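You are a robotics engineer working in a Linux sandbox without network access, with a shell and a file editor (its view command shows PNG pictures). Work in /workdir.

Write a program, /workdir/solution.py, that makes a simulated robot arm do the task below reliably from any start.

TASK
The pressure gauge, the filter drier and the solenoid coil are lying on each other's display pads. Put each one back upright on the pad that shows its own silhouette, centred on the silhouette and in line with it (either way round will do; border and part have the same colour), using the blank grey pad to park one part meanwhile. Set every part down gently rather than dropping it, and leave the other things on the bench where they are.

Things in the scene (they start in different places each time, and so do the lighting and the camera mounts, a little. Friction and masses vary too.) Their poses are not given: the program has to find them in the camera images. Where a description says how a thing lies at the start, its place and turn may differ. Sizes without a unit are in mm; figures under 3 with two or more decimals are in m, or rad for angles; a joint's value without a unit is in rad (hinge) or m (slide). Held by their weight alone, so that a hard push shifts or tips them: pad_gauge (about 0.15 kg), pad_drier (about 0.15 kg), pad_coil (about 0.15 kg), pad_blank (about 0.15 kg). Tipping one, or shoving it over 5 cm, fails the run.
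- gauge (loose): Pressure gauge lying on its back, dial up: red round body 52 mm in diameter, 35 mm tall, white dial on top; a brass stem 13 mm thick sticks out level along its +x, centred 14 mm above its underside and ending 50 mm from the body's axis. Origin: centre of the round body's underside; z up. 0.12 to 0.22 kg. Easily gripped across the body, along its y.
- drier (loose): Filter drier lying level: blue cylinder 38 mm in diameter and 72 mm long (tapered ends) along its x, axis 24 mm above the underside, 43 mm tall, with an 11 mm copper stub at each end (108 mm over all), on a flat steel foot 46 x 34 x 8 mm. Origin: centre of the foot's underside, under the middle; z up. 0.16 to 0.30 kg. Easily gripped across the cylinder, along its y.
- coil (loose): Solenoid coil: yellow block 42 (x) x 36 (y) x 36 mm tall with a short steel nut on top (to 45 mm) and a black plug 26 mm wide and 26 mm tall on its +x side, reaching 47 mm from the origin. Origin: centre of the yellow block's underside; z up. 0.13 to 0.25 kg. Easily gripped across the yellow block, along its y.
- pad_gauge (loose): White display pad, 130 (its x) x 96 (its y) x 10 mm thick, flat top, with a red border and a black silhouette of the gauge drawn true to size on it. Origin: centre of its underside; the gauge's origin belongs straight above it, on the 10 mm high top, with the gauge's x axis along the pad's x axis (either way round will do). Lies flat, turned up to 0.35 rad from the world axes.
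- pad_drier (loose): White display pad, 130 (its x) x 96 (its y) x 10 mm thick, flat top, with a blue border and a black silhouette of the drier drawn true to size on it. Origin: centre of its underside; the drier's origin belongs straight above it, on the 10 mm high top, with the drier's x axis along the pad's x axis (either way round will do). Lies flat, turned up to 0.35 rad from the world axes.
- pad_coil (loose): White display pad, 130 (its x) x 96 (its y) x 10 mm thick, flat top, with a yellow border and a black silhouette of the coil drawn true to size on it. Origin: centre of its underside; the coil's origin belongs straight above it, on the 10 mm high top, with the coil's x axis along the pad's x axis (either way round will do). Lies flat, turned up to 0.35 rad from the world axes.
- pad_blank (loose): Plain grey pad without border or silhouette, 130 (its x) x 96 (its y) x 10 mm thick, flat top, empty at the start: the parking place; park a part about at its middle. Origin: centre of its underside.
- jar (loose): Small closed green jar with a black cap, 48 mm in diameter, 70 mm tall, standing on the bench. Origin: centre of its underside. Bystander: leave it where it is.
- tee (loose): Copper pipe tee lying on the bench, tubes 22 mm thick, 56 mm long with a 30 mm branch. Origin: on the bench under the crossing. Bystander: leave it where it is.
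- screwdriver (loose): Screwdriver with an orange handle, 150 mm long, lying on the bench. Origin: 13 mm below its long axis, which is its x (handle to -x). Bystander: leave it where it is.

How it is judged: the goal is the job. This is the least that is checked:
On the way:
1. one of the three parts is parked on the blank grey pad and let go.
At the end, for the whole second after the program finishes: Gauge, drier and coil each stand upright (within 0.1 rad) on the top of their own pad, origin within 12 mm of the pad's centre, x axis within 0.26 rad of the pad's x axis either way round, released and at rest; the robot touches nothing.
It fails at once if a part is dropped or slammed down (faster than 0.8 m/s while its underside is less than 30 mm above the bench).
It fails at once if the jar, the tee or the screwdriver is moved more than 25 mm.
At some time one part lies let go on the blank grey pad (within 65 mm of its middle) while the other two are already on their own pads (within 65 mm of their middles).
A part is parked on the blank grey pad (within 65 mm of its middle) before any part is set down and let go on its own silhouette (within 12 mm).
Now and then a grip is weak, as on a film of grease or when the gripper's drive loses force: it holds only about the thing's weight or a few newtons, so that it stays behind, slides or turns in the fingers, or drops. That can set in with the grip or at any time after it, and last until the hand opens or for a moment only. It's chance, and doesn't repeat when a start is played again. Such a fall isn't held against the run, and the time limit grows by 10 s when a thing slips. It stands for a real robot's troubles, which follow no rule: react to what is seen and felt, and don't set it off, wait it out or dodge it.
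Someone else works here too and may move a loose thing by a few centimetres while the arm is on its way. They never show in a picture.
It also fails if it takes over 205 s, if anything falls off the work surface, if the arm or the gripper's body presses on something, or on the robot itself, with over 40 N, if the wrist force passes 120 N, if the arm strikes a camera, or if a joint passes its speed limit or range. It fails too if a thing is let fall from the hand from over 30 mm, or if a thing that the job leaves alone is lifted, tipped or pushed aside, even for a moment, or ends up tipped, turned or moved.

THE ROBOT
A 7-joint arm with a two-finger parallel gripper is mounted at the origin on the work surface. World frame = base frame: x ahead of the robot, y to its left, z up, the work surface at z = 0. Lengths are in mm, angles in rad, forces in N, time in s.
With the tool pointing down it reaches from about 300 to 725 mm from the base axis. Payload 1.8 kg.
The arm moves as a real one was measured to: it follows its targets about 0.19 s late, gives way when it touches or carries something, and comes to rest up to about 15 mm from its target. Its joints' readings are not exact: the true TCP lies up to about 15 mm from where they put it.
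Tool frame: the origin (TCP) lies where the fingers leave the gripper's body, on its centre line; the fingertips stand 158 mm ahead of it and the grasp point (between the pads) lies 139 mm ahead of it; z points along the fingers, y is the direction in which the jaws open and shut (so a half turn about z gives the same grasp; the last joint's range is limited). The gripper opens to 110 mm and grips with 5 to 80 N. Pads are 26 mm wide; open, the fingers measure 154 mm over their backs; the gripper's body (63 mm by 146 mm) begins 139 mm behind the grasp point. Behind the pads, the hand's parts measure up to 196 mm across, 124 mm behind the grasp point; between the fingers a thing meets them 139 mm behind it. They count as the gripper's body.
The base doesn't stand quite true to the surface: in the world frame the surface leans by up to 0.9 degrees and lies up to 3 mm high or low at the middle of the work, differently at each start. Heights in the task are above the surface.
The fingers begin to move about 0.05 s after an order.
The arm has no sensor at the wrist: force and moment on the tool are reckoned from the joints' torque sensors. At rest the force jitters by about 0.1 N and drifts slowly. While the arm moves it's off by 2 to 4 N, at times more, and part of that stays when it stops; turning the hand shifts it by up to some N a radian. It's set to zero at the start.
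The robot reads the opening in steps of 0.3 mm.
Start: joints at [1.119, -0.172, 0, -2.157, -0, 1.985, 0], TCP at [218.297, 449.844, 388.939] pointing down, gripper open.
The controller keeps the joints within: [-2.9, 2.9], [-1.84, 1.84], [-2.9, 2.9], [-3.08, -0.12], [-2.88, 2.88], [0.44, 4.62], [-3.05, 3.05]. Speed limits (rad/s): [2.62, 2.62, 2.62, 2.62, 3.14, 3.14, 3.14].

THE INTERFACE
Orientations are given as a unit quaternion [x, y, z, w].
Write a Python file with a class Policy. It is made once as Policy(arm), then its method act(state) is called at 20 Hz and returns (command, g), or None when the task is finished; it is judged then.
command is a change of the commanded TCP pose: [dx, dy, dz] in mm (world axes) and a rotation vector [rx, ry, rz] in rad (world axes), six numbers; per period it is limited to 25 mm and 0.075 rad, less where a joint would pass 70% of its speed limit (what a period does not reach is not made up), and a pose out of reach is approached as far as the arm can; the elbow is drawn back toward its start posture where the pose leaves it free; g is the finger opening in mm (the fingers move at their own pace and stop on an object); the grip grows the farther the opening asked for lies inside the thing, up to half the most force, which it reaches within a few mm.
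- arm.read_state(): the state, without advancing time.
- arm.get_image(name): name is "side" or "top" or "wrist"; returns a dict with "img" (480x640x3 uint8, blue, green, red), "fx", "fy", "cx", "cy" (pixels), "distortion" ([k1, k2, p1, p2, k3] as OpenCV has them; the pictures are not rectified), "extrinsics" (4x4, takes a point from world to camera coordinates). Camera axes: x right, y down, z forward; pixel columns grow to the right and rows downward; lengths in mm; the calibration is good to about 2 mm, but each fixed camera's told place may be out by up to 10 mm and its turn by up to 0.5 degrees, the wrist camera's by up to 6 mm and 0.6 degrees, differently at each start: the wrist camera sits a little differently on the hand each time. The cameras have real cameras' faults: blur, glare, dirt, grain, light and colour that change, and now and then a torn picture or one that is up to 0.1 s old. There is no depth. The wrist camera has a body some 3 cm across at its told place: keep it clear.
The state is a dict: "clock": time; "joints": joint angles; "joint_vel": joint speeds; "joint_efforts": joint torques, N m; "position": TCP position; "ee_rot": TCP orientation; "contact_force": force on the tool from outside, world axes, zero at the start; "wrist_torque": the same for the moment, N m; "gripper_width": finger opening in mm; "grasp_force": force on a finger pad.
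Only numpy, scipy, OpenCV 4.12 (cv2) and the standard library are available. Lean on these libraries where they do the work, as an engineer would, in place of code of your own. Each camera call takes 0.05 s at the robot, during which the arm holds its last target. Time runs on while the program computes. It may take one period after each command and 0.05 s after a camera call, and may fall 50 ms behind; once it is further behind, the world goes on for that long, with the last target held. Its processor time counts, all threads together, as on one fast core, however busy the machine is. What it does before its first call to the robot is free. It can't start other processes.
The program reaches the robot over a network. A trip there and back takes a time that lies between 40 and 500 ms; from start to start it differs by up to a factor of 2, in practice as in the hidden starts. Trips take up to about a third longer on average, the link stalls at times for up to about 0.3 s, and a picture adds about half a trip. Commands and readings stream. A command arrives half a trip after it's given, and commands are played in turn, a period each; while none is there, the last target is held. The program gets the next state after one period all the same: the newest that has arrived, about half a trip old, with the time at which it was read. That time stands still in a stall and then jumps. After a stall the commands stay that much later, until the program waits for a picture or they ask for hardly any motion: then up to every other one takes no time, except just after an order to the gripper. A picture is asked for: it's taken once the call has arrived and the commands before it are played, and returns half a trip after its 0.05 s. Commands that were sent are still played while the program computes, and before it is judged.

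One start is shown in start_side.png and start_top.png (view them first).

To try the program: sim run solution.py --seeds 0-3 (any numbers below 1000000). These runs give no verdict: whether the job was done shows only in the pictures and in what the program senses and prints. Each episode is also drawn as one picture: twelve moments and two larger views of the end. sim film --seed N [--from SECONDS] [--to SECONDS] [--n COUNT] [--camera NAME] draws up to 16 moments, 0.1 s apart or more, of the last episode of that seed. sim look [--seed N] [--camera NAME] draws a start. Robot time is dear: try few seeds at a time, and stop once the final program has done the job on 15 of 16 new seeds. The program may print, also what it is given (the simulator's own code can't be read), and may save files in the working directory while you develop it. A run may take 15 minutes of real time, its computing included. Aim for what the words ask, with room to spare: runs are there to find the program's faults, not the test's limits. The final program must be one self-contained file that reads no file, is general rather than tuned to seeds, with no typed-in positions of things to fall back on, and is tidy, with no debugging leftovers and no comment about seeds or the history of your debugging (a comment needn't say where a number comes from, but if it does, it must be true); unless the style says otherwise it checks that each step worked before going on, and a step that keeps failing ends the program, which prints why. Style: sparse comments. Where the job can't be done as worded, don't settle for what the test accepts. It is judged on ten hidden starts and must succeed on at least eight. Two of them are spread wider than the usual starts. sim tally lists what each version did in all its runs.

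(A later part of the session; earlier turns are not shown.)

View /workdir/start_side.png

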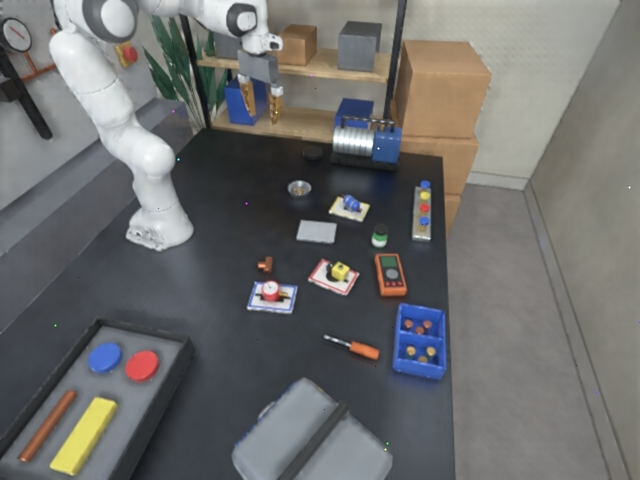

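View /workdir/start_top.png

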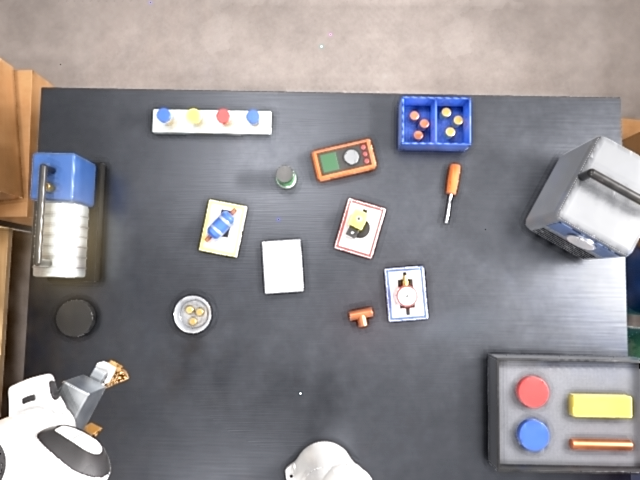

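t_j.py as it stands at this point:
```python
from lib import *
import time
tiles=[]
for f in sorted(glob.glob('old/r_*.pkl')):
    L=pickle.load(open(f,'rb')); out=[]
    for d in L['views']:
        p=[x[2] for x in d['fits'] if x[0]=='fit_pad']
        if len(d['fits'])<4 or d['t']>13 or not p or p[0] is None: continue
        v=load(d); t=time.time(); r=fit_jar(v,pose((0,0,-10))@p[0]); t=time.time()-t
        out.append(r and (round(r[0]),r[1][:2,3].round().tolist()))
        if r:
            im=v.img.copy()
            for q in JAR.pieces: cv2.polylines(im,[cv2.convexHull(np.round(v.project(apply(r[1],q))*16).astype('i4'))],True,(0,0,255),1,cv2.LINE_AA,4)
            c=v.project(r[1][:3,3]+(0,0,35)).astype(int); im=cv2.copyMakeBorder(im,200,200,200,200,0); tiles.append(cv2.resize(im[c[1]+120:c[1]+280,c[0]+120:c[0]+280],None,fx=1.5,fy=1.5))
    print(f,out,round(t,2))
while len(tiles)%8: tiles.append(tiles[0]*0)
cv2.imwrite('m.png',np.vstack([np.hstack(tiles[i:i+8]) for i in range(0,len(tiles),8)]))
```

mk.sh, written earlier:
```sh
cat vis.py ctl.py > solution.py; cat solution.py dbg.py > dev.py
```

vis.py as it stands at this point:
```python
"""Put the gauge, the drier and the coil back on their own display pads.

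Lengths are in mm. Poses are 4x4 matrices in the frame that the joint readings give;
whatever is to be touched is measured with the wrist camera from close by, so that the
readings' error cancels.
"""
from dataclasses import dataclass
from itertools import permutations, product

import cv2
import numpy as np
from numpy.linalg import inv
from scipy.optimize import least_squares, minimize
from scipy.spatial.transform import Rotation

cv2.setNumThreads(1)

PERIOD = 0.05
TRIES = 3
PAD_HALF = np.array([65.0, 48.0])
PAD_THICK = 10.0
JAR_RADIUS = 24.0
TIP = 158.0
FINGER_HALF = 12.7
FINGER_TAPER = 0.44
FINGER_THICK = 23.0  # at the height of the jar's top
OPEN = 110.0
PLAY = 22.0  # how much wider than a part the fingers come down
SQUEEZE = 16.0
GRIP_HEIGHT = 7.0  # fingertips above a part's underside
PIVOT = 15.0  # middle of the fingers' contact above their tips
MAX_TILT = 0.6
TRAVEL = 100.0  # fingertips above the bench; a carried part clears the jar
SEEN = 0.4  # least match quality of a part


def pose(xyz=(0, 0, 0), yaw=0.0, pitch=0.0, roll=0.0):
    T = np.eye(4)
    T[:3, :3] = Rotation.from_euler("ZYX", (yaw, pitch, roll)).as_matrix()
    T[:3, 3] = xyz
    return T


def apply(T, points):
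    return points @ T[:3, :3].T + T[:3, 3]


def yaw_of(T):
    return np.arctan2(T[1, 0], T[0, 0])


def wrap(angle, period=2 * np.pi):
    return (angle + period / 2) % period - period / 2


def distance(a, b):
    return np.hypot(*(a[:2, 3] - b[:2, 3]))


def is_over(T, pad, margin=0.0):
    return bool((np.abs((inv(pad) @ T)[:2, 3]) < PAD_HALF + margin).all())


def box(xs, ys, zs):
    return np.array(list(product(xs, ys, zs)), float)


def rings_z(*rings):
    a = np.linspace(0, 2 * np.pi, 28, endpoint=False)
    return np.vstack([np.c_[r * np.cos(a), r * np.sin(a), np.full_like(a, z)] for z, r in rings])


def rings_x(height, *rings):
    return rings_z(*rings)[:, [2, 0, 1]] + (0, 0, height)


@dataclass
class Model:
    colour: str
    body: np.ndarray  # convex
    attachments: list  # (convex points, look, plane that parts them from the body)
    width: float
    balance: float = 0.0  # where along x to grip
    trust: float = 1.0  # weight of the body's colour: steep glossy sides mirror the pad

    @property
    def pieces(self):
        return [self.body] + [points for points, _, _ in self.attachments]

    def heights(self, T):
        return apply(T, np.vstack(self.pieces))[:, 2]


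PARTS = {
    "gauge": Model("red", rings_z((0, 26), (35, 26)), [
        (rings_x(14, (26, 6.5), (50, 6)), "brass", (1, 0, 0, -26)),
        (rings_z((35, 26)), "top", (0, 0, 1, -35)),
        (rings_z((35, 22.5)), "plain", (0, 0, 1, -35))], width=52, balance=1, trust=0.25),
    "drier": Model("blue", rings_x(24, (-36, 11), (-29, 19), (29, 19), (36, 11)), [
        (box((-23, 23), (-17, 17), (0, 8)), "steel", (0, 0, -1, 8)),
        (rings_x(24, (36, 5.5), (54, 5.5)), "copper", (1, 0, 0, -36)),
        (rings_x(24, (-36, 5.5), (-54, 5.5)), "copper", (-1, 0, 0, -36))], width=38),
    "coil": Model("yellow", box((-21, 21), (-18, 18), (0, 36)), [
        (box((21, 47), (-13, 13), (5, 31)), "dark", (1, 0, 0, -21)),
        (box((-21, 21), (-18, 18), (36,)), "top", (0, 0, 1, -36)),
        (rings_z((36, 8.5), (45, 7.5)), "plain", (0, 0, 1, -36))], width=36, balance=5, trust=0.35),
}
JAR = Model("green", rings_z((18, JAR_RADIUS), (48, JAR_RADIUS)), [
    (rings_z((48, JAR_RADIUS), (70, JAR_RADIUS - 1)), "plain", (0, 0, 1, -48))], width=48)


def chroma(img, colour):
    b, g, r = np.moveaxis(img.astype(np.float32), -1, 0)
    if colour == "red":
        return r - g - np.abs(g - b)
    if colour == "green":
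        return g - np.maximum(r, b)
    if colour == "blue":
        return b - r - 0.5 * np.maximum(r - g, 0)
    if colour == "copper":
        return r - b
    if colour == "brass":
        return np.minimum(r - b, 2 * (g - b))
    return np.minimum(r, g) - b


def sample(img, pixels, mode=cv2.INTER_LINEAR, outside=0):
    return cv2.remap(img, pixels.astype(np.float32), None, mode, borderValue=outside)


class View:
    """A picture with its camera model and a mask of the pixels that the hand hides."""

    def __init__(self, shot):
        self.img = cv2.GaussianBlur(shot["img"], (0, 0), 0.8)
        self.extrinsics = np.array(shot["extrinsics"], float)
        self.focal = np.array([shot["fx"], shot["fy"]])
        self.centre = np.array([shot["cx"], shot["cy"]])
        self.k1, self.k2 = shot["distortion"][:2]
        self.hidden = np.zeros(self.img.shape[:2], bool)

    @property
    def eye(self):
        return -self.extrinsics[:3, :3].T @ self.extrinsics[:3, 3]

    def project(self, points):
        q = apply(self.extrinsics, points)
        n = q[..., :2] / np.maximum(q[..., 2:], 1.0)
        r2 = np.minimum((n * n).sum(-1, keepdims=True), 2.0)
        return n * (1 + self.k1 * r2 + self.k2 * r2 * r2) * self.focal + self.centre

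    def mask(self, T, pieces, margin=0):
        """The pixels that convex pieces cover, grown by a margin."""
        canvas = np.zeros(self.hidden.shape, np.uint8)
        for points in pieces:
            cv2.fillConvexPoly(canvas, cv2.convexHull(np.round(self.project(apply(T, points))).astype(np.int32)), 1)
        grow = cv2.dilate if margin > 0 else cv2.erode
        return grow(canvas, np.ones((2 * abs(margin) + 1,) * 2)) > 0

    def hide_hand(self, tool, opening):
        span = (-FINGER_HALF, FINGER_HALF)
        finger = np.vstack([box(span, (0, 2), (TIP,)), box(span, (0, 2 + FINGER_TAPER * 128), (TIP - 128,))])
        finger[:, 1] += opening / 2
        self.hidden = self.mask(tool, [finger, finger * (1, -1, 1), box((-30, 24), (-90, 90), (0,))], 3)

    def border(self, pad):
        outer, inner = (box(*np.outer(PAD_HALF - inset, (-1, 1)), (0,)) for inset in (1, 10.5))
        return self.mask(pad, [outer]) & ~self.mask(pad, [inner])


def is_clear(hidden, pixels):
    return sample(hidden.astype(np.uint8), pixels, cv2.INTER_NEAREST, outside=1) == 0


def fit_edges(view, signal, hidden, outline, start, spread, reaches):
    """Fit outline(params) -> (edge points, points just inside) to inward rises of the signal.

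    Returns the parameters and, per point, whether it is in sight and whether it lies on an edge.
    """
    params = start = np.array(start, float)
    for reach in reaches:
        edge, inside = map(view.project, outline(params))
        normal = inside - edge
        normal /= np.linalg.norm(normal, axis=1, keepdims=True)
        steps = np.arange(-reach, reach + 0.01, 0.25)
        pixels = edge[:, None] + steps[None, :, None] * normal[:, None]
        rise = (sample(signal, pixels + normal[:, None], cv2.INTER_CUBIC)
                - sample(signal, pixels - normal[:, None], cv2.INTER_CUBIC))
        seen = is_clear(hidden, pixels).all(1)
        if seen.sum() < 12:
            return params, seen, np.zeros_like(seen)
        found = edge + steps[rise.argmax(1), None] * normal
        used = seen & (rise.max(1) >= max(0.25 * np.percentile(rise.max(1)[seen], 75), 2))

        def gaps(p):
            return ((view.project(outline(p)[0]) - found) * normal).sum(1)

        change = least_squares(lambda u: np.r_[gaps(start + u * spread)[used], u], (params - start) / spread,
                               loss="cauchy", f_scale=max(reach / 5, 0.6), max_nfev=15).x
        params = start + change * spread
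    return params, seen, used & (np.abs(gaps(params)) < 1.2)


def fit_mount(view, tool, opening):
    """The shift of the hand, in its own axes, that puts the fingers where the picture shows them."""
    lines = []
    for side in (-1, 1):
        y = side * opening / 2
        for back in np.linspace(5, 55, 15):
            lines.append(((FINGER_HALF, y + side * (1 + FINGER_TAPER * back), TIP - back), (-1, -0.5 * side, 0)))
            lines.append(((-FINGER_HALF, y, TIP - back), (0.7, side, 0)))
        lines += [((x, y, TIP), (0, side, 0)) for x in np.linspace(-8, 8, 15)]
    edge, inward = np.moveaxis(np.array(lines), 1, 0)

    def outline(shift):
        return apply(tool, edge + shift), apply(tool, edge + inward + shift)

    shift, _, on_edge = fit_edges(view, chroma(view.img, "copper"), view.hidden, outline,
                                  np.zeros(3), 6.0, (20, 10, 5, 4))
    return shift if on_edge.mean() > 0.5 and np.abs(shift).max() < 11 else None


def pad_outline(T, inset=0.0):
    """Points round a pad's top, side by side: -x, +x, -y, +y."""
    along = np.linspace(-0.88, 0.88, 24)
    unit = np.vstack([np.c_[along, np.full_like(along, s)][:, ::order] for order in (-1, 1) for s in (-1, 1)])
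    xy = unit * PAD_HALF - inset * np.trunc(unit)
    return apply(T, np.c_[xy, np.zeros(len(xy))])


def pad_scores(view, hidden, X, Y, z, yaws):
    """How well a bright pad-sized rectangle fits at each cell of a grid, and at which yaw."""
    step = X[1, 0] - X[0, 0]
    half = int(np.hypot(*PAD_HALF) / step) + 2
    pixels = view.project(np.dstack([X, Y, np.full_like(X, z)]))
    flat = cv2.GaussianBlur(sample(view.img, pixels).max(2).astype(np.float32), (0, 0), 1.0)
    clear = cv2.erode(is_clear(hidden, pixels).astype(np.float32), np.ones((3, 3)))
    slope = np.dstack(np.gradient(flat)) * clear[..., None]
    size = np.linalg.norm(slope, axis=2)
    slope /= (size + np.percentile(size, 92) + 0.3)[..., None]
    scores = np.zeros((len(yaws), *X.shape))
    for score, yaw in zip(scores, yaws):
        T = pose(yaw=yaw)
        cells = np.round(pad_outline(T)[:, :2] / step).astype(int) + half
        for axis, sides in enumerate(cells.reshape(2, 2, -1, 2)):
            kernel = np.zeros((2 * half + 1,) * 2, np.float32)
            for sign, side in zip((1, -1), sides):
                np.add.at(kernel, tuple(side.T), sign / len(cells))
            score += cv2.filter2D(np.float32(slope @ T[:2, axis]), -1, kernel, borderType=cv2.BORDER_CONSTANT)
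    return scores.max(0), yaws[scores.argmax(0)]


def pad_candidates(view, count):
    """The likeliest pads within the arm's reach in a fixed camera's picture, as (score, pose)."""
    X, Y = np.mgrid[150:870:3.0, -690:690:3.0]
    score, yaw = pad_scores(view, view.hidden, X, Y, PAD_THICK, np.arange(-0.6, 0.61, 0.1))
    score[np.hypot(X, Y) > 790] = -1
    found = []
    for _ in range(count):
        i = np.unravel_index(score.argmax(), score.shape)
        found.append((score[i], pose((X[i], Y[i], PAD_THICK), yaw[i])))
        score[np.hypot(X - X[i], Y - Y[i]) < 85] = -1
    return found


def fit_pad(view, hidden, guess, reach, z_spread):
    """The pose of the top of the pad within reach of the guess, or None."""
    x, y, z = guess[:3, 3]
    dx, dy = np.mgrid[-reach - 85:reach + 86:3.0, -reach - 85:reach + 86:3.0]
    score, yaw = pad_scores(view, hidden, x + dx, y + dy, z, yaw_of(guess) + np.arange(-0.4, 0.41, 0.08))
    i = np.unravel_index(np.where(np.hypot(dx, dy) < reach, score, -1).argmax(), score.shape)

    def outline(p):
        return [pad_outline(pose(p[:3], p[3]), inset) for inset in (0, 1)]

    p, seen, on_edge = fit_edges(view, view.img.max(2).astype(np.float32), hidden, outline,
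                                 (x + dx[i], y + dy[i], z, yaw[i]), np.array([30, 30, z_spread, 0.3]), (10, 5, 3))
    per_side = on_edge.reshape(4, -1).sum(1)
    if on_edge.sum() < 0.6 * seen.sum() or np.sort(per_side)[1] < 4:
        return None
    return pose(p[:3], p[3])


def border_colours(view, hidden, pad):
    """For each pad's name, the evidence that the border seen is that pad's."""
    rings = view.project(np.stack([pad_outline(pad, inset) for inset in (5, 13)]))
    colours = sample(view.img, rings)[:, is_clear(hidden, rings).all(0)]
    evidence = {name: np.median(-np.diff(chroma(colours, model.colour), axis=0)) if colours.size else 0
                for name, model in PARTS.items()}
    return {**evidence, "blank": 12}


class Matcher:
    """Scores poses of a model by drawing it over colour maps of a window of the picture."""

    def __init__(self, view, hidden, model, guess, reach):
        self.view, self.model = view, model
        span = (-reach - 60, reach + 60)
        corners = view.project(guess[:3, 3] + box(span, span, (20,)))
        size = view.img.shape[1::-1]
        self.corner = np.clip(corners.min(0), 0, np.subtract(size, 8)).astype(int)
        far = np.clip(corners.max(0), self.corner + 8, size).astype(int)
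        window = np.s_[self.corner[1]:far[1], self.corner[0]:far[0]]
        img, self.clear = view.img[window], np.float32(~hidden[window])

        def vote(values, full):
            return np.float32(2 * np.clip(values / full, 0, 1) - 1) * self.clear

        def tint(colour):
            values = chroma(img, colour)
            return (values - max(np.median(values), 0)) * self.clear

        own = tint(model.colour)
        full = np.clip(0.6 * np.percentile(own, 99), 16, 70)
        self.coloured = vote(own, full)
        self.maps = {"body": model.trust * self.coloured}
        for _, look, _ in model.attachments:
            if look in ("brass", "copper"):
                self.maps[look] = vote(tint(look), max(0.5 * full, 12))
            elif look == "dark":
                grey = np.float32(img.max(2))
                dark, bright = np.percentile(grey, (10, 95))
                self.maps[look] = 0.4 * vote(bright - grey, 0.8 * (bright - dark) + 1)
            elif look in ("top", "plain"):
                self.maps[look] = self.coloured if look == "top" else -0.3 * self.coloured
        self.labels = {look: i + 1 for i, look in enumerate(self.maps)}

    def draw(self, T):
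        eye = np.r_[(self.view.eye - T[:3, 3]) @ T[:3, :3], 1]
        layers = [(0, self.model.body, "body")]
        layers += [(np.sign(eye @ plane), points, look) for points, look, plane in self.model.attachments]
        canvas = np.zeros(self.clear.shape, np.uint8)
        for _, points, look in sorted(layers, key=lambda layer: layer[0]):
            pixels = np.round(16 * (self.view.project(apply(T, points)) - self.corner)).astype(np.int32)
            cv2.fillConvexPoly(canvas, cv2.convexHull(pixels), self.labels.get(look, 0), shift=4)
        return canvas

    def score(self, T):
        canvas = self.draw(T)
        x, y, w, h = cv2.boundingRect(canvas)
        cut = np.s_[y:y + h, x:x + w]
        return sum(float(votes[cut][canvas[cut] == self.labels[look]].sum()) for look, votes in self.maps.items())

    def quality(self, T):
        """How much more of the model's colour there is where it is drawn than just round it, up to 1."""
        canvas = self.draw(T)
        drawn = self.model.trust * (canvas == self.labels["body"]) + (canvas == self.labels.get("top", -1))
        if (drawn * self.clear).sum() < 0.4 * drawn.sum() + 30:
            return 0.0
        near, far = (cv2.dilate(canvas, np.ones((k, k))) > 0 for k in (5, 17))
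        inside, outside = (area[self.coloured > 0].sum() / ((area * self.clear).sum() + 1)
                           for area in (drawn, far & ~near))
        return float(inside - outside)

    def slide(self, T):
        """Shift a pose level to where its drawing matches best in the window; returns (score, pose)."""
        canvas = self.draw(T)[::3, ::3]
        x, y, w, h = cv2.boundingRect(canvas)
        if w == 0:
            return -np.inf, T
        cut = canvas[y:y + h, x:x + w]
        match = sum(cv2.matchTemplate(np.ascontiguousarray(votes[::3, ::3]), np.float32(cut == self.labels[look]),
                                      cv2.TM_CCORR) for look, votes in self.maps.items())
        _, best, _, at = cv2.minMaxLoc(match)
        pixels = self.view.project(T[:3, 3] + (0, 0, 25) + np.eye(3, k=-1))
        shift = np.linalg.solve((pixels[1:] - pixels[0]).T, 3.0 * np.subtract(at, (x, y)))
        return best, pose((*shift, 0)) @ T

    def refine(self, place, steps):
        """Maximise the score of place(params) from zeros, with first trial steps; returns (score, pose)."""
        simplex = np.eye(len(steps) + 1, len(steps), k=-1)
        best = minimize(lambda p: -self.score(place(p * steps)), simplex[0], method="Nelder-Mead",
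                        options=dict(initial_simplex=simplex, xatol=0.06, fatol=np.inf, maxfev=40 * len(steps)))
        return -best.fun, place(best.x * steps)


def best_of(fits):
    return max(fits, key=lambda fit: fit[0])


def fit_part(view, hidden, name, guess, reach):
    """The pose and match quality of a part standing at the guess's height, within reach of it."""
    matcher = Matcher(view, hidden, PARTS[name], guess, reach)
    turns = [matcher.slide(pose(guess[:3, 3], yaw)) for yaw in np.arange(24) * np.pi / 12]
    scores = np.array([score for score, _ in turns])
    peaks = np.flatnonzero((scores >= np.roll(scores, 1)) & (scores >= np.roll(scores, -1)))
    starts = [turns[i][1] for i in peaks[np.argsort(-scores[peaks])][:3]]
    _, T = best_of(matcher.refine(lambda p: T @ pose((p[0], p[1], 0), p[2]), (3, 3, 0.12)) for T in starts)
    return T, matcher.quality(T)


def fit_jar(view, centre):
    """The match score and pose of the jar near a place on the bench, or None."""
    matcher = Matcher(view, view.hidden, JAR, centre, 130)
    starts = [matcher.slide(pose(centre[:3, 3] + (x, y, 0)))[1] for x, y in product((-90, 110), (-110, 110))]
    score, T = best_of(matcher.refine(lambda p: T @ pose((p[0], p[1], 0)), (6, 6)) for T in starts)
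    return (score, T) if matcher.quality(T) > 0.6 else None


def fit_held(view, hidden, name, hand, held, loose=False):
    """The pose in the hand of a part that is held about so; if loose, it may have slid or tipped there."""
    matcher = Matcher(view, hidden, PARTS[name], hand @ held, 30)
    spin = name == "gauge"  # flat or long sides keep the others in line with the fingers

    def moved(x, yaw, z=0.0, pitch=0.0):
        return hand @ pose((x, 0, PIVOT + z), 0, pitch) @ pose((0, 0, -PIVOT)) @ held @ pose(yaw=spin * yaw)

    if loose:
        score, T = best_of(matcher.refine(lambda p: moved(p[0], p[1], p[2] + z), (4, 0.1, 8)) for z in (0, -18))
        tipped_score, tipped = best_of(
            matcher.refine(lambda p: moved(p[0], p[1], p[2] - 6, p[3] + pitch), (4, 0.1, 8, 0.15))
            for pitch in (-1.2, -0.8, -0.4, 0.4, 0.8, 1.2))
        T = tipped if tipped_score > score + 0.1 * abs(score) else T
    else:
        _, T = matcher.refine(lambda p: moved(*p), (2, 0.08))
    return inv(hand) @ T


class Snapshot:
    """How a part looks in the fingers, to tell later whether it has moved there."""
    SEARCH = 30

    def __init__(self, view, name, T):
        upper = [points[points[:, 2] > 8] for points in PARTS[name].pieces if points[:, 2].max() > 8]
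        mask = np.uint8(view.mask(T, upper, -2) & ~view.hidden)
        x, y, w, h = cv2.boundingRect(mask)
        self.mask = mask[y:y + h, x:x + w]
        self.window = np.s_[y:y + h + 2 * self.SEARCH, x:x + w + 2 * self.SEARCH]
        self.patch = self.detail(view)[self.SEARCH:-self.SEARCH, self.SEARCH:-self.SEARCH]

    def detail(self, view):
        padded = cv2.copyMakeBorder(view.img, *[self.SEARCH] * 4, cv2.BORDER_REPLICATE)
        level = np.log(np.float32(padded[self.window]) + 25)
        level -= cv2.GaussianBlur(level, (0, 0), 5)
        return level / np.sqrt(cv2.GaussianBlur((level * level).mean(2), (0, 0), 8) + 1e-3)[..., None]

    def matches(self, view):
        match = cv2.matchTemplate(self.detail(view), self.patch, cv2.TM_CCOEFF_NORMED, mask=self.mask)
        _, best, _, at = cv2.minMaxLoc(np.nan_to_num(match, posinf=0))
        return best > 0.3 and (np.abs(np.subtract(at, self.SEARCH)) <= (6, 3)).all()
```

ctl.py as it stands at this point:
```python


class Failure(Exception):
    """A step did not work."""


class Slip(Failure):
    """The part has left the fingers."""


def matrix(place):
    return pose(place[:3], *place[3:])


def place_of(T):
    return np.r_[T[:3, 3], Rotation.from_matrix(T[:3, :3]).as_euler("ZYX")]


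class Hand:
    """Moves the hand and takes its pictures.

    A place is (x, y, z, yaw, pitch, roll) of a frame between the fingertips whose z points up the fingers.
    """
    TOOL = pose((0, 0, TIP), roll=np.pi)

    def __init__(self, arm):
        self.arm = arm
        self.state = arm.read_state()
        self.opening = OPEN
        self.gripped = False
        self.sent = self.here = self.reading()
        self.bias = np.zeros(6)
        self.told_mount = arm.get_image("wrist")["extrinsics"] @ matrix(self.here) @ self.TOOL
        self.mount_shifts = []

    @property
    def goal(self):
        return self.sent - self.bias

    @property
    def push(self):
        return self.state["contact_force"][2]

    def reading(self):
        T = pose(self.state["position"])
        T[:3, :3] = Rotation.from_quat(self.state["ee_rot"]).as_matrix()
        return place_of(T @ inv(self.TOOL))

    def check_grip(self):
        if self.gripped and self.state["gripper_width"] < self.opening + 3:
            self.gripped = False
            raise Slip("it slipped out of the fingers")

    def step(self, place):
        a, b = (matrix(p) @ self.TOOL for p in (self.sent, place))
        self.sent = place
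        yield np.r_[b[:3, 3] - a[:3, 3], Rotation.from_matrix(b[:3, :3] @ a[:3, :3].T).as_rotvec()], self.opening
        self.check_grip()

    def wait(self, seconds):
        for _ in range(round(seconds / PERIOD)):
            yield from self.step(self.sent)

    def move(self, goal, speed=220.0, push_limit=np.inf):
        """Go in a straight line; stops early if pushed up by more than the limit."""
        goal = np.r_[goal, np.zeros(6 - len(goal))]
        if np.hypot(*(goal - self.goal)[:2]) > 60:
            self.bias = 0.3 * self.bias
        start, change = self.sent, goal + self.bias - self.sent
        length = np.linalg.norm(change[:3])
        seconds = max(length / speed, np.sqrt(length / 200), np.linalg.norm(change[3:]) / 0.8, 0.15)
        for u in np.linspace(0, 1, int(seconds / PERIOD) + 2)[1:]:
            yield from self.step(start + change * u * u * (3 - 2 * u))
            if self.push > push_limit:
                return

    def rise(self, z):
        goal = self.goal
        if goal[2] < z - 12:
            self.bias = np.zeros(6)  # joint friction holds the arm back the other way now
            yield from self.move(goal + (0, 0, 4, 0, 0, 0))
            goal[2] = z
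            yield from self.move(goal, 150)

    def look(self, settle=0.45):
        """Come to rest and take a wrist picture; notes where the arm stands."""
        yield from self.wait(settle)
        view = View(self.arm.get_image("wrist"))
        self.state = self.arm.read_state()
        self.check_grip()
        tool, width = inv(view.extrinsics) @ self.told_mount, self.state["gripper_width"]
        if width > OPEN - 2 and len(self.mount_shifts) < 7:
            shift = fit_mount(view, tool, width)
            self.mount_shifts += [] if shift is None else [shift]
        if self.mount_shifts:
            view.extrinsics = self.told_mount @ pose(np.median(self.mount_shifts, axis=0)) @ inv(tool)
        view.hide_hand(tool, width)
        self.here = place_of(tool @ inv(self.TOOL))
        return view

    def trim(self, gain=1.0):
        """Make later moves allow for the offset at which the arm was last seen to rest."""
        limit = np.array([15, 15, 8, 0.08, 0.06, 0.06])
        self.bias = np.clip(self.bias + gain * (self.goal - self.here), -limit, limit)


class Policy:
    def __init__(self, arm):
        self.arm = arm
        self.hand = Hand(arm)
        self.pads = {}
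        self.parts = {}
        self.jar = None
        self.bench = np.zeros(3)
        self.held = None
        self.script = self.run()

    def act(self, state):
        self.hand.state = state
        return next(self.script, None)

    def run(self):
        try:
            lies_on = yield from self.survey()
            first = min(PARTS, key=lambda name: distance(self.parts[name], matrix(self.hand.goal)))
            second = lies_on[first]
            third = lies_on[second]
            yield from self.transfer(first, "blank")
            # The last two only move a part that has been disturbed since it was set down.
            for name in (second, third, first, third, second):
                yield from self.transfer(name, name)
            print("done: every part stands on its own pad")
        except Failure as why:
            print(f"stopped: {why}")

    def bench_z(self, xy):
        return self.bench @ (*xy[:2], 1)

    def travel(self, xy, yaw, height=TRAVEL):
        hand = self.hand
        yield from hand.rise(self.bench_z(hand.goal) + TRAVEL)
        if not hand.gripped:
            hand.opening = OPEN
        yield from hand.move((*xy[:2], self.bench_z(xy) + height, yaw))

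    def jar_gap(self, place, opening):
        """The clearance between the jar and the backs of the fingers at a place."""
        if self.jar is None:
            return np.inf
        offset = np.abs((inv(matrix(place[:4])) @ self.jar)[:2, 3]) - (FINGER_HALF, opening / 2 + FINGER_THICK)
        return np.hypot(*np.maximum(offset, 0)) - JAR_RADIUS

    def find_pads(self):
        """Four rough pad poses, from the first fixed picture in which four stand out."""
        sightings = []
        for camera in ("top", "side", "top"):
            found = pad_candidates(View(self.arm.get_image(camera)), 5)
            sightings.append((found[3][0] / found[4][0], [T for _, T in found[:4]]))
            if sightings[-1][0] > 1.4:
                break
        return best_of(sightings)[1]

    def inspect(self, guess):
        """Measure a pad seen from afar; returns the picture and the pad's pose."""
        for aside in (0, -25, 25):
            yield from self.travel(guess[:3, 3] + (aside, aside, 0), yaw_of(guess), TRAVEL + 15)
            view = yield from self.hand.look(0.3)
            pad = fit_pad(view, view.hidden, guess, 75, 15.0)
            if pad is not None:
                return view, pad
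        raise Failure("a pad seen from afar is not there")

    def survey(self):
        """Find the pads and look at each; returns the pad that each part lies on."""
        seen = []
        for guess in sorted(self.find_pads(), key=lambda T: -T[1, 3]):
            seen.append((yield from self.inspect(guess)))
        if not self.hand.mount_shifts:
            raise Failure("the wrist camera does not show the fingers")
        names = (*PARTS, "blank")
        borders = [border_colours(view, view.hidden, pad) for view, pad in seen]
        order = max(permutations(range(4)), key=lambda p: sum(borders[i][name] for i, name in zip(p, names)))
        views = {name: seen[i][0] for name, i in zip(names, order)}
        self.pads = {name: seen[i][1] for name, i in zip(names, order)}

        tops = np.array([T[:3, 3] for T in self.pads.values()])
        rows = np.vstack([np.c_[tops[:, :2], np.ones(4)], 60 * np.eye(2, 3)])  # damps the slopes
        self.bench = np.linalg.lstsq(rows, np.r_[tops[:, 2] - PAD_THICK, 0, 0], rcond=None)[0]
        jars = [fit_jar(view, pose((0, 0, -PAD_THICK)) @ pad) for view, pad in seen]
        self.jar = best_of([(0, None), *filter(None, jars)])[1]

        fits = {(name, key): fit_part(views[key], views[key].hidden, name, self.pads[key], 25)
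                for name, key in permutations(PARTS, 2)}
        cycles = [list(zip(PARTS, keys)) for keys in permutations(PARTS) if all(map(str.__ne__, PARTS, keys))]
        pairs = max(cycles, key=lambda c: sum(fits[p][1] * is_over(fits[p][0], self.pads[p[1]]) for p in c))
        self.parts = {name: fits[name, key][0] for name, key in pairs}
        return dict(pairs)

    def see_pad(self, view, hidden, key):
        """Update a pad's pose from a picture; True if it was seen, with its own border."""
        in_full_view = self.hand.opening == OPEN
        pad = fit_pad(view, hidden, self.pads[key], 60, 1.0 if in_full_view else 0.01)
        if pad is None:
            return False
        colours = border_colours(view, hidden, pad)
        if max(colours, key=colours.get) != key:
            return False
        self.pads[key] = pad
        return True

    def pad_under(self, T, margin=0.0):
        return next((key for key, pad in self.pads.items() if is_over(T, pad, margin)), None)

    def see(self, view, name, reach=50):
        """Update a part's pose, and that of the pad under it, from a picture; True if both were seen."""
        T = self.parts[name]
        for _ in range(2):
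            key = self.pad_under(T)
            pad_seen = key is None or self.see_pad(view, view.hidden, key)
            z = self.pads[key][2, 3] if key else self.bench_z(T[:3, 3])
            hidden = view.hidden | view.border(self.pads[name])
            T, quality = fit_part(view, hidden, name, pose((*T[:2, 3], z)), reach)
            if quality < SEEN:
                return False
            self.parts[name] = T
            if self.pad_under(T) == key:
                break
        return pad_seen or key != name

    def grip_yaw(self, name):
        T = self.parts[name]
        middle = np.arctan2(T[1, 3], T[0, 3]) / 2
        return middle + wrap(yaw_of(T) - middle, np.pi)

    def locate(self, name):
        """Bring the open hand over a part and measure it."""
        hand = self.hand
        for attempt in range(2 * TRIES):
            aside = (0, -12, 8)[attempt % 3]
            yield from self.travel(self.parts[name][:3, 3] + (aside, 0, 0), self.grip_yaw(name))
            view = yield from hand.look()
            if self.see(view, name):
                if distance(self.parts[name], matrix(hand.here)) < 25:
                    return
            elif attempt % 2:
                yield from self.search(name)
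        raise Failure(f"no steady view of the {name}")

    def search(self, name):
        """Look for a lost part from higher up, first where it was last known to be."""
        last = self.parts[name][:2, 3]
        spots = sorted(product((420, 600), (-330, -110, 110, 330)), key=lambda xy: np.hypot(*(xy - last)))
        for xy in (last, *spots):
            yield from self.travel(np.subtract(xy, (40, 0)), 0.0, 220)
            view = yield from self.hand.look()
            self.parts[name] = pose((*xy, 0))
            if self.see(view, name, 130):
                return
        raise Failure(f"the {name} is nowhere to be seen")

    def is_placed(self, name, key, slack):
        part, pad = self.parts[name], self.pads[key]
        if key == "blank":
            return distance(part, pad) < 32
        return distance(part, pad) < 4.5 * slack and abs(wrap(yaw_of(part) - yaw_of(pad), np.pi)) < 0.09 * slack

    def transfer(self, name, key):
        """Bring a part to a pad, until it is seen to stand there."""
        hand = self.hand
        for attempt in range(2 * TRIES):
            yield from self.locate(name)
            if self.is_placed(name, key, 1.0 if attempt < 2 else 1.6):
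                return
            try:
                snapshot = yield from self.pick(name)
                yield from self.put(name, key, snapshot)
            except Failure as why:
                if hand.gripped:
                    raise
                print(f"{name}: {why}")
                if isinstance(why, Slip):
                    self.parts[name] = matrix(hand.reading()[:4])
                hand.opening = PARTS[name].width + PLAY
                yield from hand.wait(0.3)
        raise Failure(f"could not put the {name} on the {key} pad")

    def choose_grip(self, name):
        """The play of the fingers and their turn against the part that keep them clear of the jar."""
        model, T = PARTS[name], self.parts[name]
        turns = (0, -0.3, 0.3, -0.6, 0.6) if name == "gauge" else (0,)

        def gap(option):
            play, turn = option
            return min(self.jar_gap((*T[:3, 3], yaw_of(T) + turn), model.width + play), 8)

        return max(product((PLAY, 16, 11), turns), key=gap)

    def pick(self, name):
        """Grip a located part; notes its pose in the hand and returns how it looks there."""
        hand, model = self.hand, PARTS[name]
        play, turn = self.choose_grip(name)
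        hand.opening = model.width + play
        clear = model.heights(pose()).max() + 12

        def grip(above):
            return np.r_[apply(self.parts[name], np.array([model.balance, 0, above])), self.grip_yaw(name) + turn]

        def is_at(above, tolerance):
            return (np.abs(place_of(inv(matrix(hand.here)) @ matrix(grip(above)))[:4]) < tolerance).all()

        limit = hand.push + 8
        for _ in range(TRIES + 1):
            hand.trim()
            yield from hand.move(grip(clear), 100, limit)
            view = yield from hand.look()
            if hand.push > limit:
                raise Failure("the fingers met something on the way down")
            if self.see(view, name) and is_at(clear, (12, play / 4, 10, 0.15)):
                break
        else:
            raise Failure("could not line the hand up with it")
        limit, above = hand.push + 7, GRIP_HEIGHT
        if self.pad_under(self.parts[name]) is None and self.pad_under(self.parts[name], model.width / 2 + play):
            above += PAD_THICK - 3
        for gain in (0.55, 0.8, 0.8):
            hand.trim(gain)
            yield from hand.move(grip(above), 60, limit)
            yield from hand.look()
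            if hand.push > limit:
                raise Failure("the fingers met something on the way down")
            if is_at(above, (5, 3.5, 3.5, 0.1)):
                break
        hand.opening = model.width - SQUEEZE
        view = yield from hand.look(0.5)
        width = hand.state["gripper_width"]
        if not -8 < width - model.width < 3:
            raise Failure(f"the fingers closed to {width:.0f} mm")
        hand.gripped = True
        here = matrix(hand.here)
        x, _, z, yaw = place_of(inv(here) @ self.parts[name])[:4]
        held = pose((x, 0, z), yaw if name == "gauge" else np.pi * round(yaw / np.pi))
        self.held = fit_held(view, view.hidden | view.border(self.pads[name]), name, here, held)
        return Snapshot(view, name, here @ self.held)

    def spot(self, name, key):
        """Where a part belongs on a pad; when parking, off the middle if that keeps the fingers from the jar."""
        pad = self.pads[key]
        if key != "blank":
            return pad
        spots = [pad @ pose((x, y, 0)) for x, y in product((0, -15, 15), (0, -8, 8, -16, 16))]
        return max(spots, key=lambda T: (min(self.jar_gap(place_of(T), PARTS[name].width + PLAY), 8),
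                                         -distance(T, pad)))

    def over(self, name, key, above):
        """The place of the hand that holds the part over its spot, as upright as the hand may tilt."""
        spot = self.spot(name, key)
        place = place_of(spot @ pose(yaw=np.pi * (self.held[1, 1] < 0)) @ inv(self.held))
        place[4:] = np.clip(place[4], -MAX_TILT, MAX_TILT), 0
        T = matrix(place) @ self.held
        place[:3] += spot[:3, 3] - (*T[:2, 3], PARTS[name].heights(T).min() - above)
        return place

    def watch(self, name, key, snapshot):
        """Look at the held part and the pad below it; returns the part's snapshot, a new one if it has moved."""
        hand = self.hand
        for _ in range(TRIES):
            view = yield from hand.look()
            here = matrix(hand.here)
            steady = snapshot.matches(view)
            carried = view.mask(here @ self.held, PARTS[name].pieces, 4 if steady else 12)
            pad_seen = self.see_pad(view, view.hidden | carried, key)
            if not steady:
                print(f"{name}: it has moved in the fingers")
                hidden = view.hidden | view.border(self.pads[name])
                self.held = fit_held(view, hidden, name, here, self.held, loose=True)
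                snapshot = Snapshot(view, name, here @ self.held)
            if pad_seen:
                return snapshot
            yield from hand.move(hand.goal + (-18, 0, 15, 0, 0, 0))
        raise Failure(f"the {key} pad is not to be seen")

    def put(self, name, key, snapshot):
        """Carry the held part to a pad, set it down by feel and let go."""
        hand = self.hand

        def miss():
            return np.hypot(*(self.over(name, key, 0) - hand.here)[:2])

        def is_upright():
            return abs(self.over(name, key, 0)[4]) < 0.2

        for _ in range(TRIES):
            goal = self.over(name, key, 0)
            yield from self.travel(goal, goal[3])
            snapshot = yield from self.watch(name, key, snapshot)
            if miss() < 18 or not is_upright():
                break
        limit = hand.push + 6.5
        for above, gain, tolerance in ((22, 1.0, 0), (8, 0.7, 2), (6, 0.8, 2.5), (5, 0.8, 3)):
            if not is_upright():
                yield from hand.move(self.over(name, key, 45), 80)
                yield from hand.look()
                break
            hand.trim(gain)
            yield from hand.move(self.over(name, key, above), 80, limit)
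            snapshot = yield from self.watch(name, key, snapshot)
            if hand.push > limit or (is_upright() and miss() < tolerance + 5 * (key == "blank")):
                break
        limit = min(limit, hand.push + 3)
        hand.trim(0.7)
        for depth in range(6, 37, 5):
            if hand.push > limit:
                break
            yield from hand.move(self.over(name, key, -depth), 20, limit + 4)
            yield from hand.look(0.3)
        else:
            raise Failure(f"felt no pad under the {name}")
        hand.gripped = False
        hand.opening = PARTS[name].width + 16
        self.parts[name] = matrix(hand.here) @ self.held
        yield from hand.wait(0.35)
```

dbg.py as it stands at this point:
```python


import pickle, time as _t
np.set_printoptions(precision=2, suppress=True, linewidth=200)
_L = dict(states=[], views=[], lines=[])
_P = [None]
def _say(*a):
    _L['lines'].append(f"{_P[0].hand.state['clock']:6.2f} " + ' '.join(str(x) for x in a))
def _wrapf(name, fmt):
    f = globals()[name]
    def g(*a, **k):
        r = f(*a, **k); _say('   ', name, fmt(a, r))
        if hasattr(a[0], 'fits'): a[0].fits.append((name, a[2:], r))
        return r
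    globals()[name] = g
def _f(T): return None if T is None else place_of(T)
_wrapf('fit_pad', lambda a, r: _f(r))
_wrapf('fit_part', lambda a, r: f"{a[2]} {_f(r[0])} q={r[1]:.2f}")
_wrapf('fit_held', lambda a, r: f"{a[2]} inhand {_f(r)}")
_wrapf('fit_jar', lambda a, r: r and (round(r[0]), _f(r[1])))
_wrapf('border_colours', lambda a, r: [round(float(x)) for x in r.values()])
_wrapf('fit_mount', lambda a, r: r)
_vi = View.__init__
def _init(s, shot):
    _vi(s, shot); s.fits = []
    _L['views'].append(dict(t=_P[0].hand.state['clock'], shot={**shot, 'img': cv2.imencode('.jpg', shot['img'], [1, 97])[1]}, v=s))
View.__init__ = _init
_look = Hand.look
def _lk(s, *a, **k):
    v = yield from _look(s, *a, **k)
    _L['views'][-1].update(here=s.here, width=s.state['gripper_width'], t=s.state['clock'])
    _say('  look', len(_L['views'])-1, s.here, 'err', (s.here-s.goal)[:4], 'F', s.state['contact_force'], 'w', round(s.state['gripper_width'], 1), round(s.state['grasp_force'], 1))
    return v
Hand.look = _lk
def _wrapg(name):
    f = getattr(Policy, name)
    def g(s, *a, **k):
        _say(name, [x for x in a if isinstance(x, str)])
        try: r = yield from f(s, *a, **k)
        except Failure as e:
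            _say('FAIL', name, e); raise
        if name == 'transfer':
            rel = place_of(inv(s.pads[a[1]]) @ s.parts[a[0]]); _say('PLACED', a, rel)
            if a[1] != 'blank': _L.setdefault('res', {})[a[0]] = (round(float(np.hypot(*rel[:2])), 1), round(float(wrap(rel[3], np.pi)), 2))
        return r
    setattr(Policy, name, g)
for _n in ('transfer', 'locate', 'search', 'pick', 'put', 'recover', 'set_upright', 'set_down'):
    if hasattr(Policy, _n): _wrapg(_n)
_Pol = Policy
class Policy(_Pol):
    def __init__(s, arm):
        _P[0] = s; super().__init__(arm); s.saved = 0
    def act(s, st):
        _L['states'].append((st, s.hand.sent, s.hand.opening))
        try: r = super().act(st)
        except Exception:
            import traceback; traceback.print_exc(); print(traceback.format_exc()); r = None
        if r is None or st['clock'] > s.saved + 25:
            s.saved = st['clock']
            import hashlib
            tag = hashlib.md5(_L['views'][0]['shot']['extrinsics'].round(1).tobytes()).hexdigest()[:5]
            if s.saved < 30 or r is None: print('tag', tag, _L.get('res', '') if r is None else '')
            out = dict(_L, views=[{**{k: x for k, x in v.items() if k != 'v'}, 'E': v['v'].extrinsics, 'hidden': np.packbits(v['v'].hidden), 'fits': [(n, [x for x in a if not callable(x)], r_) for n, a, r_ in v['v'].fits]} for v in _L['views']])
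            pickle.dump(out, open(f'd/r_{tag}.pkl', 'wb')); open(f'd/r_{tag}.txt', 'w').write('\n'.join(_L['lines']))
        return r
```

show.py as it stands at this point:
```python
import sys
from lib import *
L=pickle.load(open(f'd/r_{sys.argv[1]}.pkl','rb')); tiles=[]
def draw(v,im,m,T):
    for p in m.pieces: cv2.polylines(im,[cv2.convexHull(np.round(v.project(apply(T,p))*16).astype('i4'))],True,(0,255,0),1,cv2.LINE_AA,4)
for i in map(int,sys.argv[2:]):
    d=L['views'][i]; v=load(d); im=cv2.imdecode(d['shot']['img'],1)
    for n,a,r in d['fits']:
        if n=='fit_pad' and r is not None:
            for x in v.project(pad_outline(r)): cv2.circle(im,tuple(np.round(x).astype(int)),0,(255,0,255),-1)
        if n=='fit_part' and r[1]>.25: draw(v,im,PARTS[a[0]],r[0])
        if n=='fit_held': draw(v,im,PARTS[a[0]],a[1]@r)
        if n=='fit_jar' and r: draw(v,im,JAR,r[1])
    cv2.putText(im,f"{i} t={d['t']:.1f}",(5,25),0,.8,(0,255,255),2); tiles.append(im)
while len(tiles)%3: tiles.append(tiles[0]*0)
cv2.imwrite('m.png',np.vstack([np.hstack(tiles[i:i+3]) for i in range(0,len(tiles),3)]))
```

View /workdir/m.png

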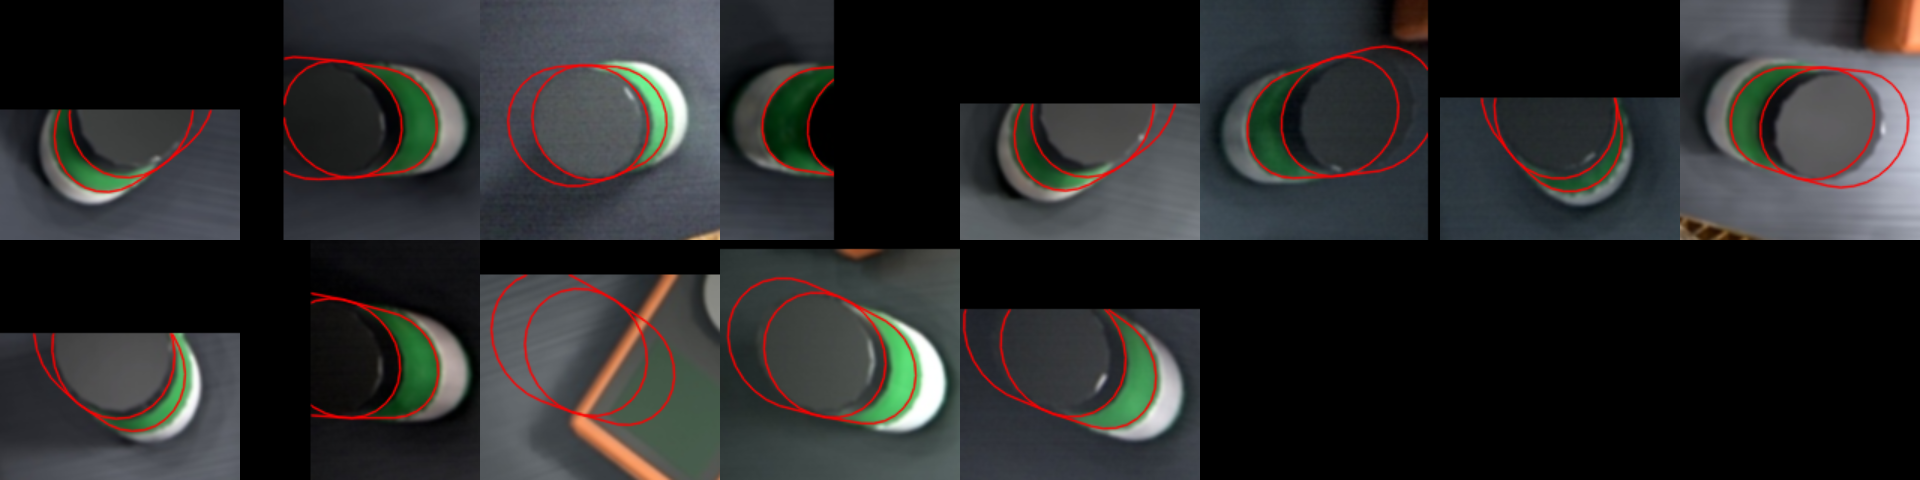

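```bash
cd /workdir; python3 - <<'E'
s=open('vis.py').read()
s=s.replace("rings_z((18, JAR_RADIUS), (48, JAR_RADIUS))","rings_z((32, JAR_RADIUS), (58, JAR_RADIUS))").replace('(rings_z((48, JAR_RADIUS), (70, JAR_RADIUS - 1)), "plain", (0, 0, 1, -48))','(rings_z((58, JAR_RADIUS), (70, JAR_RADIUS - 2)), "plain", (0, 0, 1, -58))')
open('vis.py','w').write(s)
E
sh mk.sh; python3 t_j.py
```

View /workdir/m.png

```text
old/r_1219f.pkl [None, (1653, [699.0, 89.0]), (2888, [696.0, 90.0]), None] 0.28
old/r_16a0e.pkl [None, None, None, None] 0.09
old/r_1c38e.pkl [None, None, (2315, [732.0, 97.0]), None] 0.22
old/r_37ecd.pkl [(2059, [651.0, 100.0]), None, None, None] 0.17
old/r_48e50.pkl [None, (1834, [673.0, 62.0]), None, None] 0.12
old/r_6b1fe.pkl [(3206, [735.0, 105.0]), (1666, [735.0, 109.0]), None, None] 0.09
old/r_6baea.pkl [(2827, [709.0, 94.0]), (1898, [713.0, 100.0]), (1827, [710.0, 98.0]), None] 0.12
old/r_a29ab.pkl [None, None, (2785, [712.0, 63.0]), None] 0.13
old/r_b20a2.pkl [None, None, None, None] 0.23
old/r_cef9b.pkl [None, None, None, None] 0.15
old/r_e116c.pkl [None, None, (2508, [733.0, 71.0]), None] 0.15
old/r_e3854.pkl [None, None, (2792, [710.0, 37.0]), None] 0.16
old/r_e98d7.pkl [None, None, None, None] 0.12
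```

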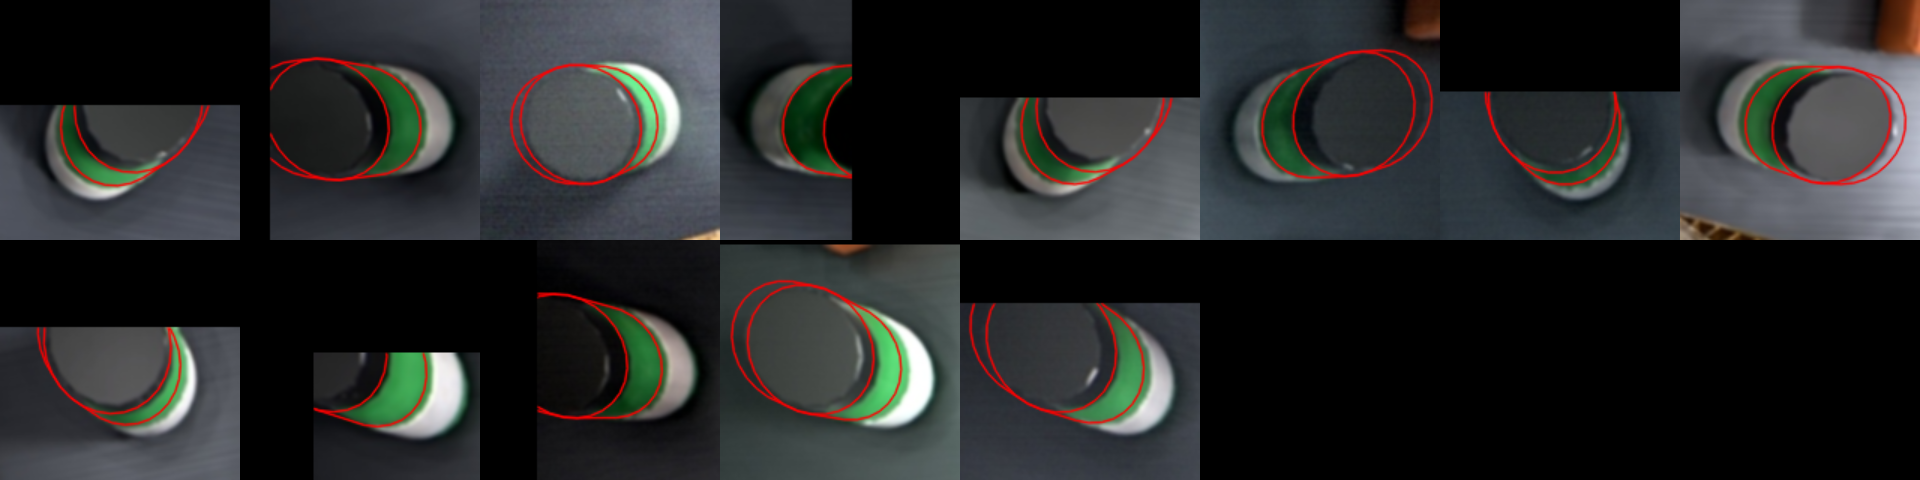

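```bash
cd /workdir; python3 - <<'E'
s=open('vis.py').read()
s=s.replace("(70, JAR_RADIUS - 2)","(70, JAR_RADIUS - 4)")
s=s.replace('"""The match score and pose of the jar near a place on the bench, or None."""','"""The pose of the jar near a place on the bench, or None."""')
s=s.replace("    score, T = best_of(matcher.refine(lambda p: T @ pose((p[0], p[1], 0)), (6, 6))","    _, T = best_of(matcher.refine(lambda p: T @ pose((p[0], p[1], 0)), (6, 6))").replace("return (score, T) if matcher","return T if matcher")
open('vis.py','w').write(s)
s=open('ctl.py').read()
s=s.replace("self.jar = None","self.jar_sightings = []")
a=s.index("        if self.jar is None:"); b=s.index("    def find_pads")
s=s[:a]+'''        offsets = np.reshape([(inv(matrix(place[:4])) @ jar)[:2, 3] for jar in self.jar_sightings], (-1, 2))
        beyond = np.maximum(np.abs(offsets) - (FINGER_HALF, opening / 2 + FINGER_THICK), 0)
        return np.linalg.norm(beyond, axis=1).min(initial=np.inf) - JAR_RADIUS

    def see_jar(self, view, near):
        jar = fit_jar(view, pose((*near[:2, 3], self.bench_z(near[:3, 3]))))
        if jar is not None:
            self.jar_sightings.append(jar)

'''+s[b:]
s=s.replace('''        jars = [fit_jar(view, pose((0, 0, -PAD_THICK)) @ pad) for view, pad in seen]
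        self.jar = best_of([(0, None), *filter(None, jars)])[1]
''','''        for view, pad in seen:
            self.see_jar(view, pad)
''')
s=s.replace('''            if self.see(view, name):
                if distance''','''            if self.see(view, name):
                if self.pad_under(self.parts[name]) is None:
                    self.see_jar(view, self.parts[name])
                if distance''')
open('ctl.py','w').write(s)
s=open('dbg.py').read().replace("r and (round(r[0]), _f(r[1]))","_f(r)"); open('dbg.py','w').write(s)
s=open('show.py').read().replace("and r: draw(v,im,JAR,r[1])","and r is not None: draw(v,im,JAR,r)"); open('show.py','w').write(s)
E
sh mk.sh; sim run dev.py --seeds 9,11,13,18 | grep -v drawn
```

```text
seed 9: ran (104.16 s, 5.68 s of it while the program computed)
  peaks (forces smoothed over 0.04 s; joint_speed as a share of its limit): {'wrist_N': 6.11, 'joint_speed': 0.49}; upsets: ['pad_blank was moved 22 mm at 5.4 s']
  printed:
    tag e3854 
    done: every part stands on its own pad
    tag e3854 {'gauge': (2.6, -0.0), 'drier': (3.2, 0.0), 'coil': (1.3, -0.0)}
seed 11: ran (102.62 s, 6.18 s of it while the program computed)
  peaks (forces smoothed over 0.04 s; joint_speed as a share of its limit): {'wrist_N': 6.48, 'joint_speed': 0.52}
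  printed:
    tag b20a2 
    done: every part stands on its own pad
    tag b20a2 {'drier': (1.8, 0.01), 'coil': (1.3, 0.01), 'gauge': (2.2, 0.0)}
seed 13: ran (85.97 s, 5.67 s of it while the program computed)
  peaks (forces smoothed over 0.04 s; joint_speed as a share of its limit): {'wrist_N': 5.61, 'joint_speed': 0.27}; upsets: ['pad_blank was moved 32 mm at 2.5 s']
  printed:
    tag 1219f 
    done: every part stands on its own pad
    tag 1219f {'gauge': (3.0, -0.01), 'drier': (2.3, 0.0), 'coil': (0.9, 0.01)}
seed 18: ran (152.26 s, 10.03 s of it while the program computed)
  peaks (forces smoothed over 0.04 s; joint_speed as a share of its limit): {'wrist_N': 5.49, 'joint_speed': 0.37}; upsets: ['pad_blank was moved 35 mm at 5.9 s']
  printed:
    tag bf832 
    done: every part stands on its own pad
    tag bf832 {'gauge': (1.6, -0.04), 'drier': (1.6, 0.0), 'coil': (1.9, 0.01)}
4 run
```

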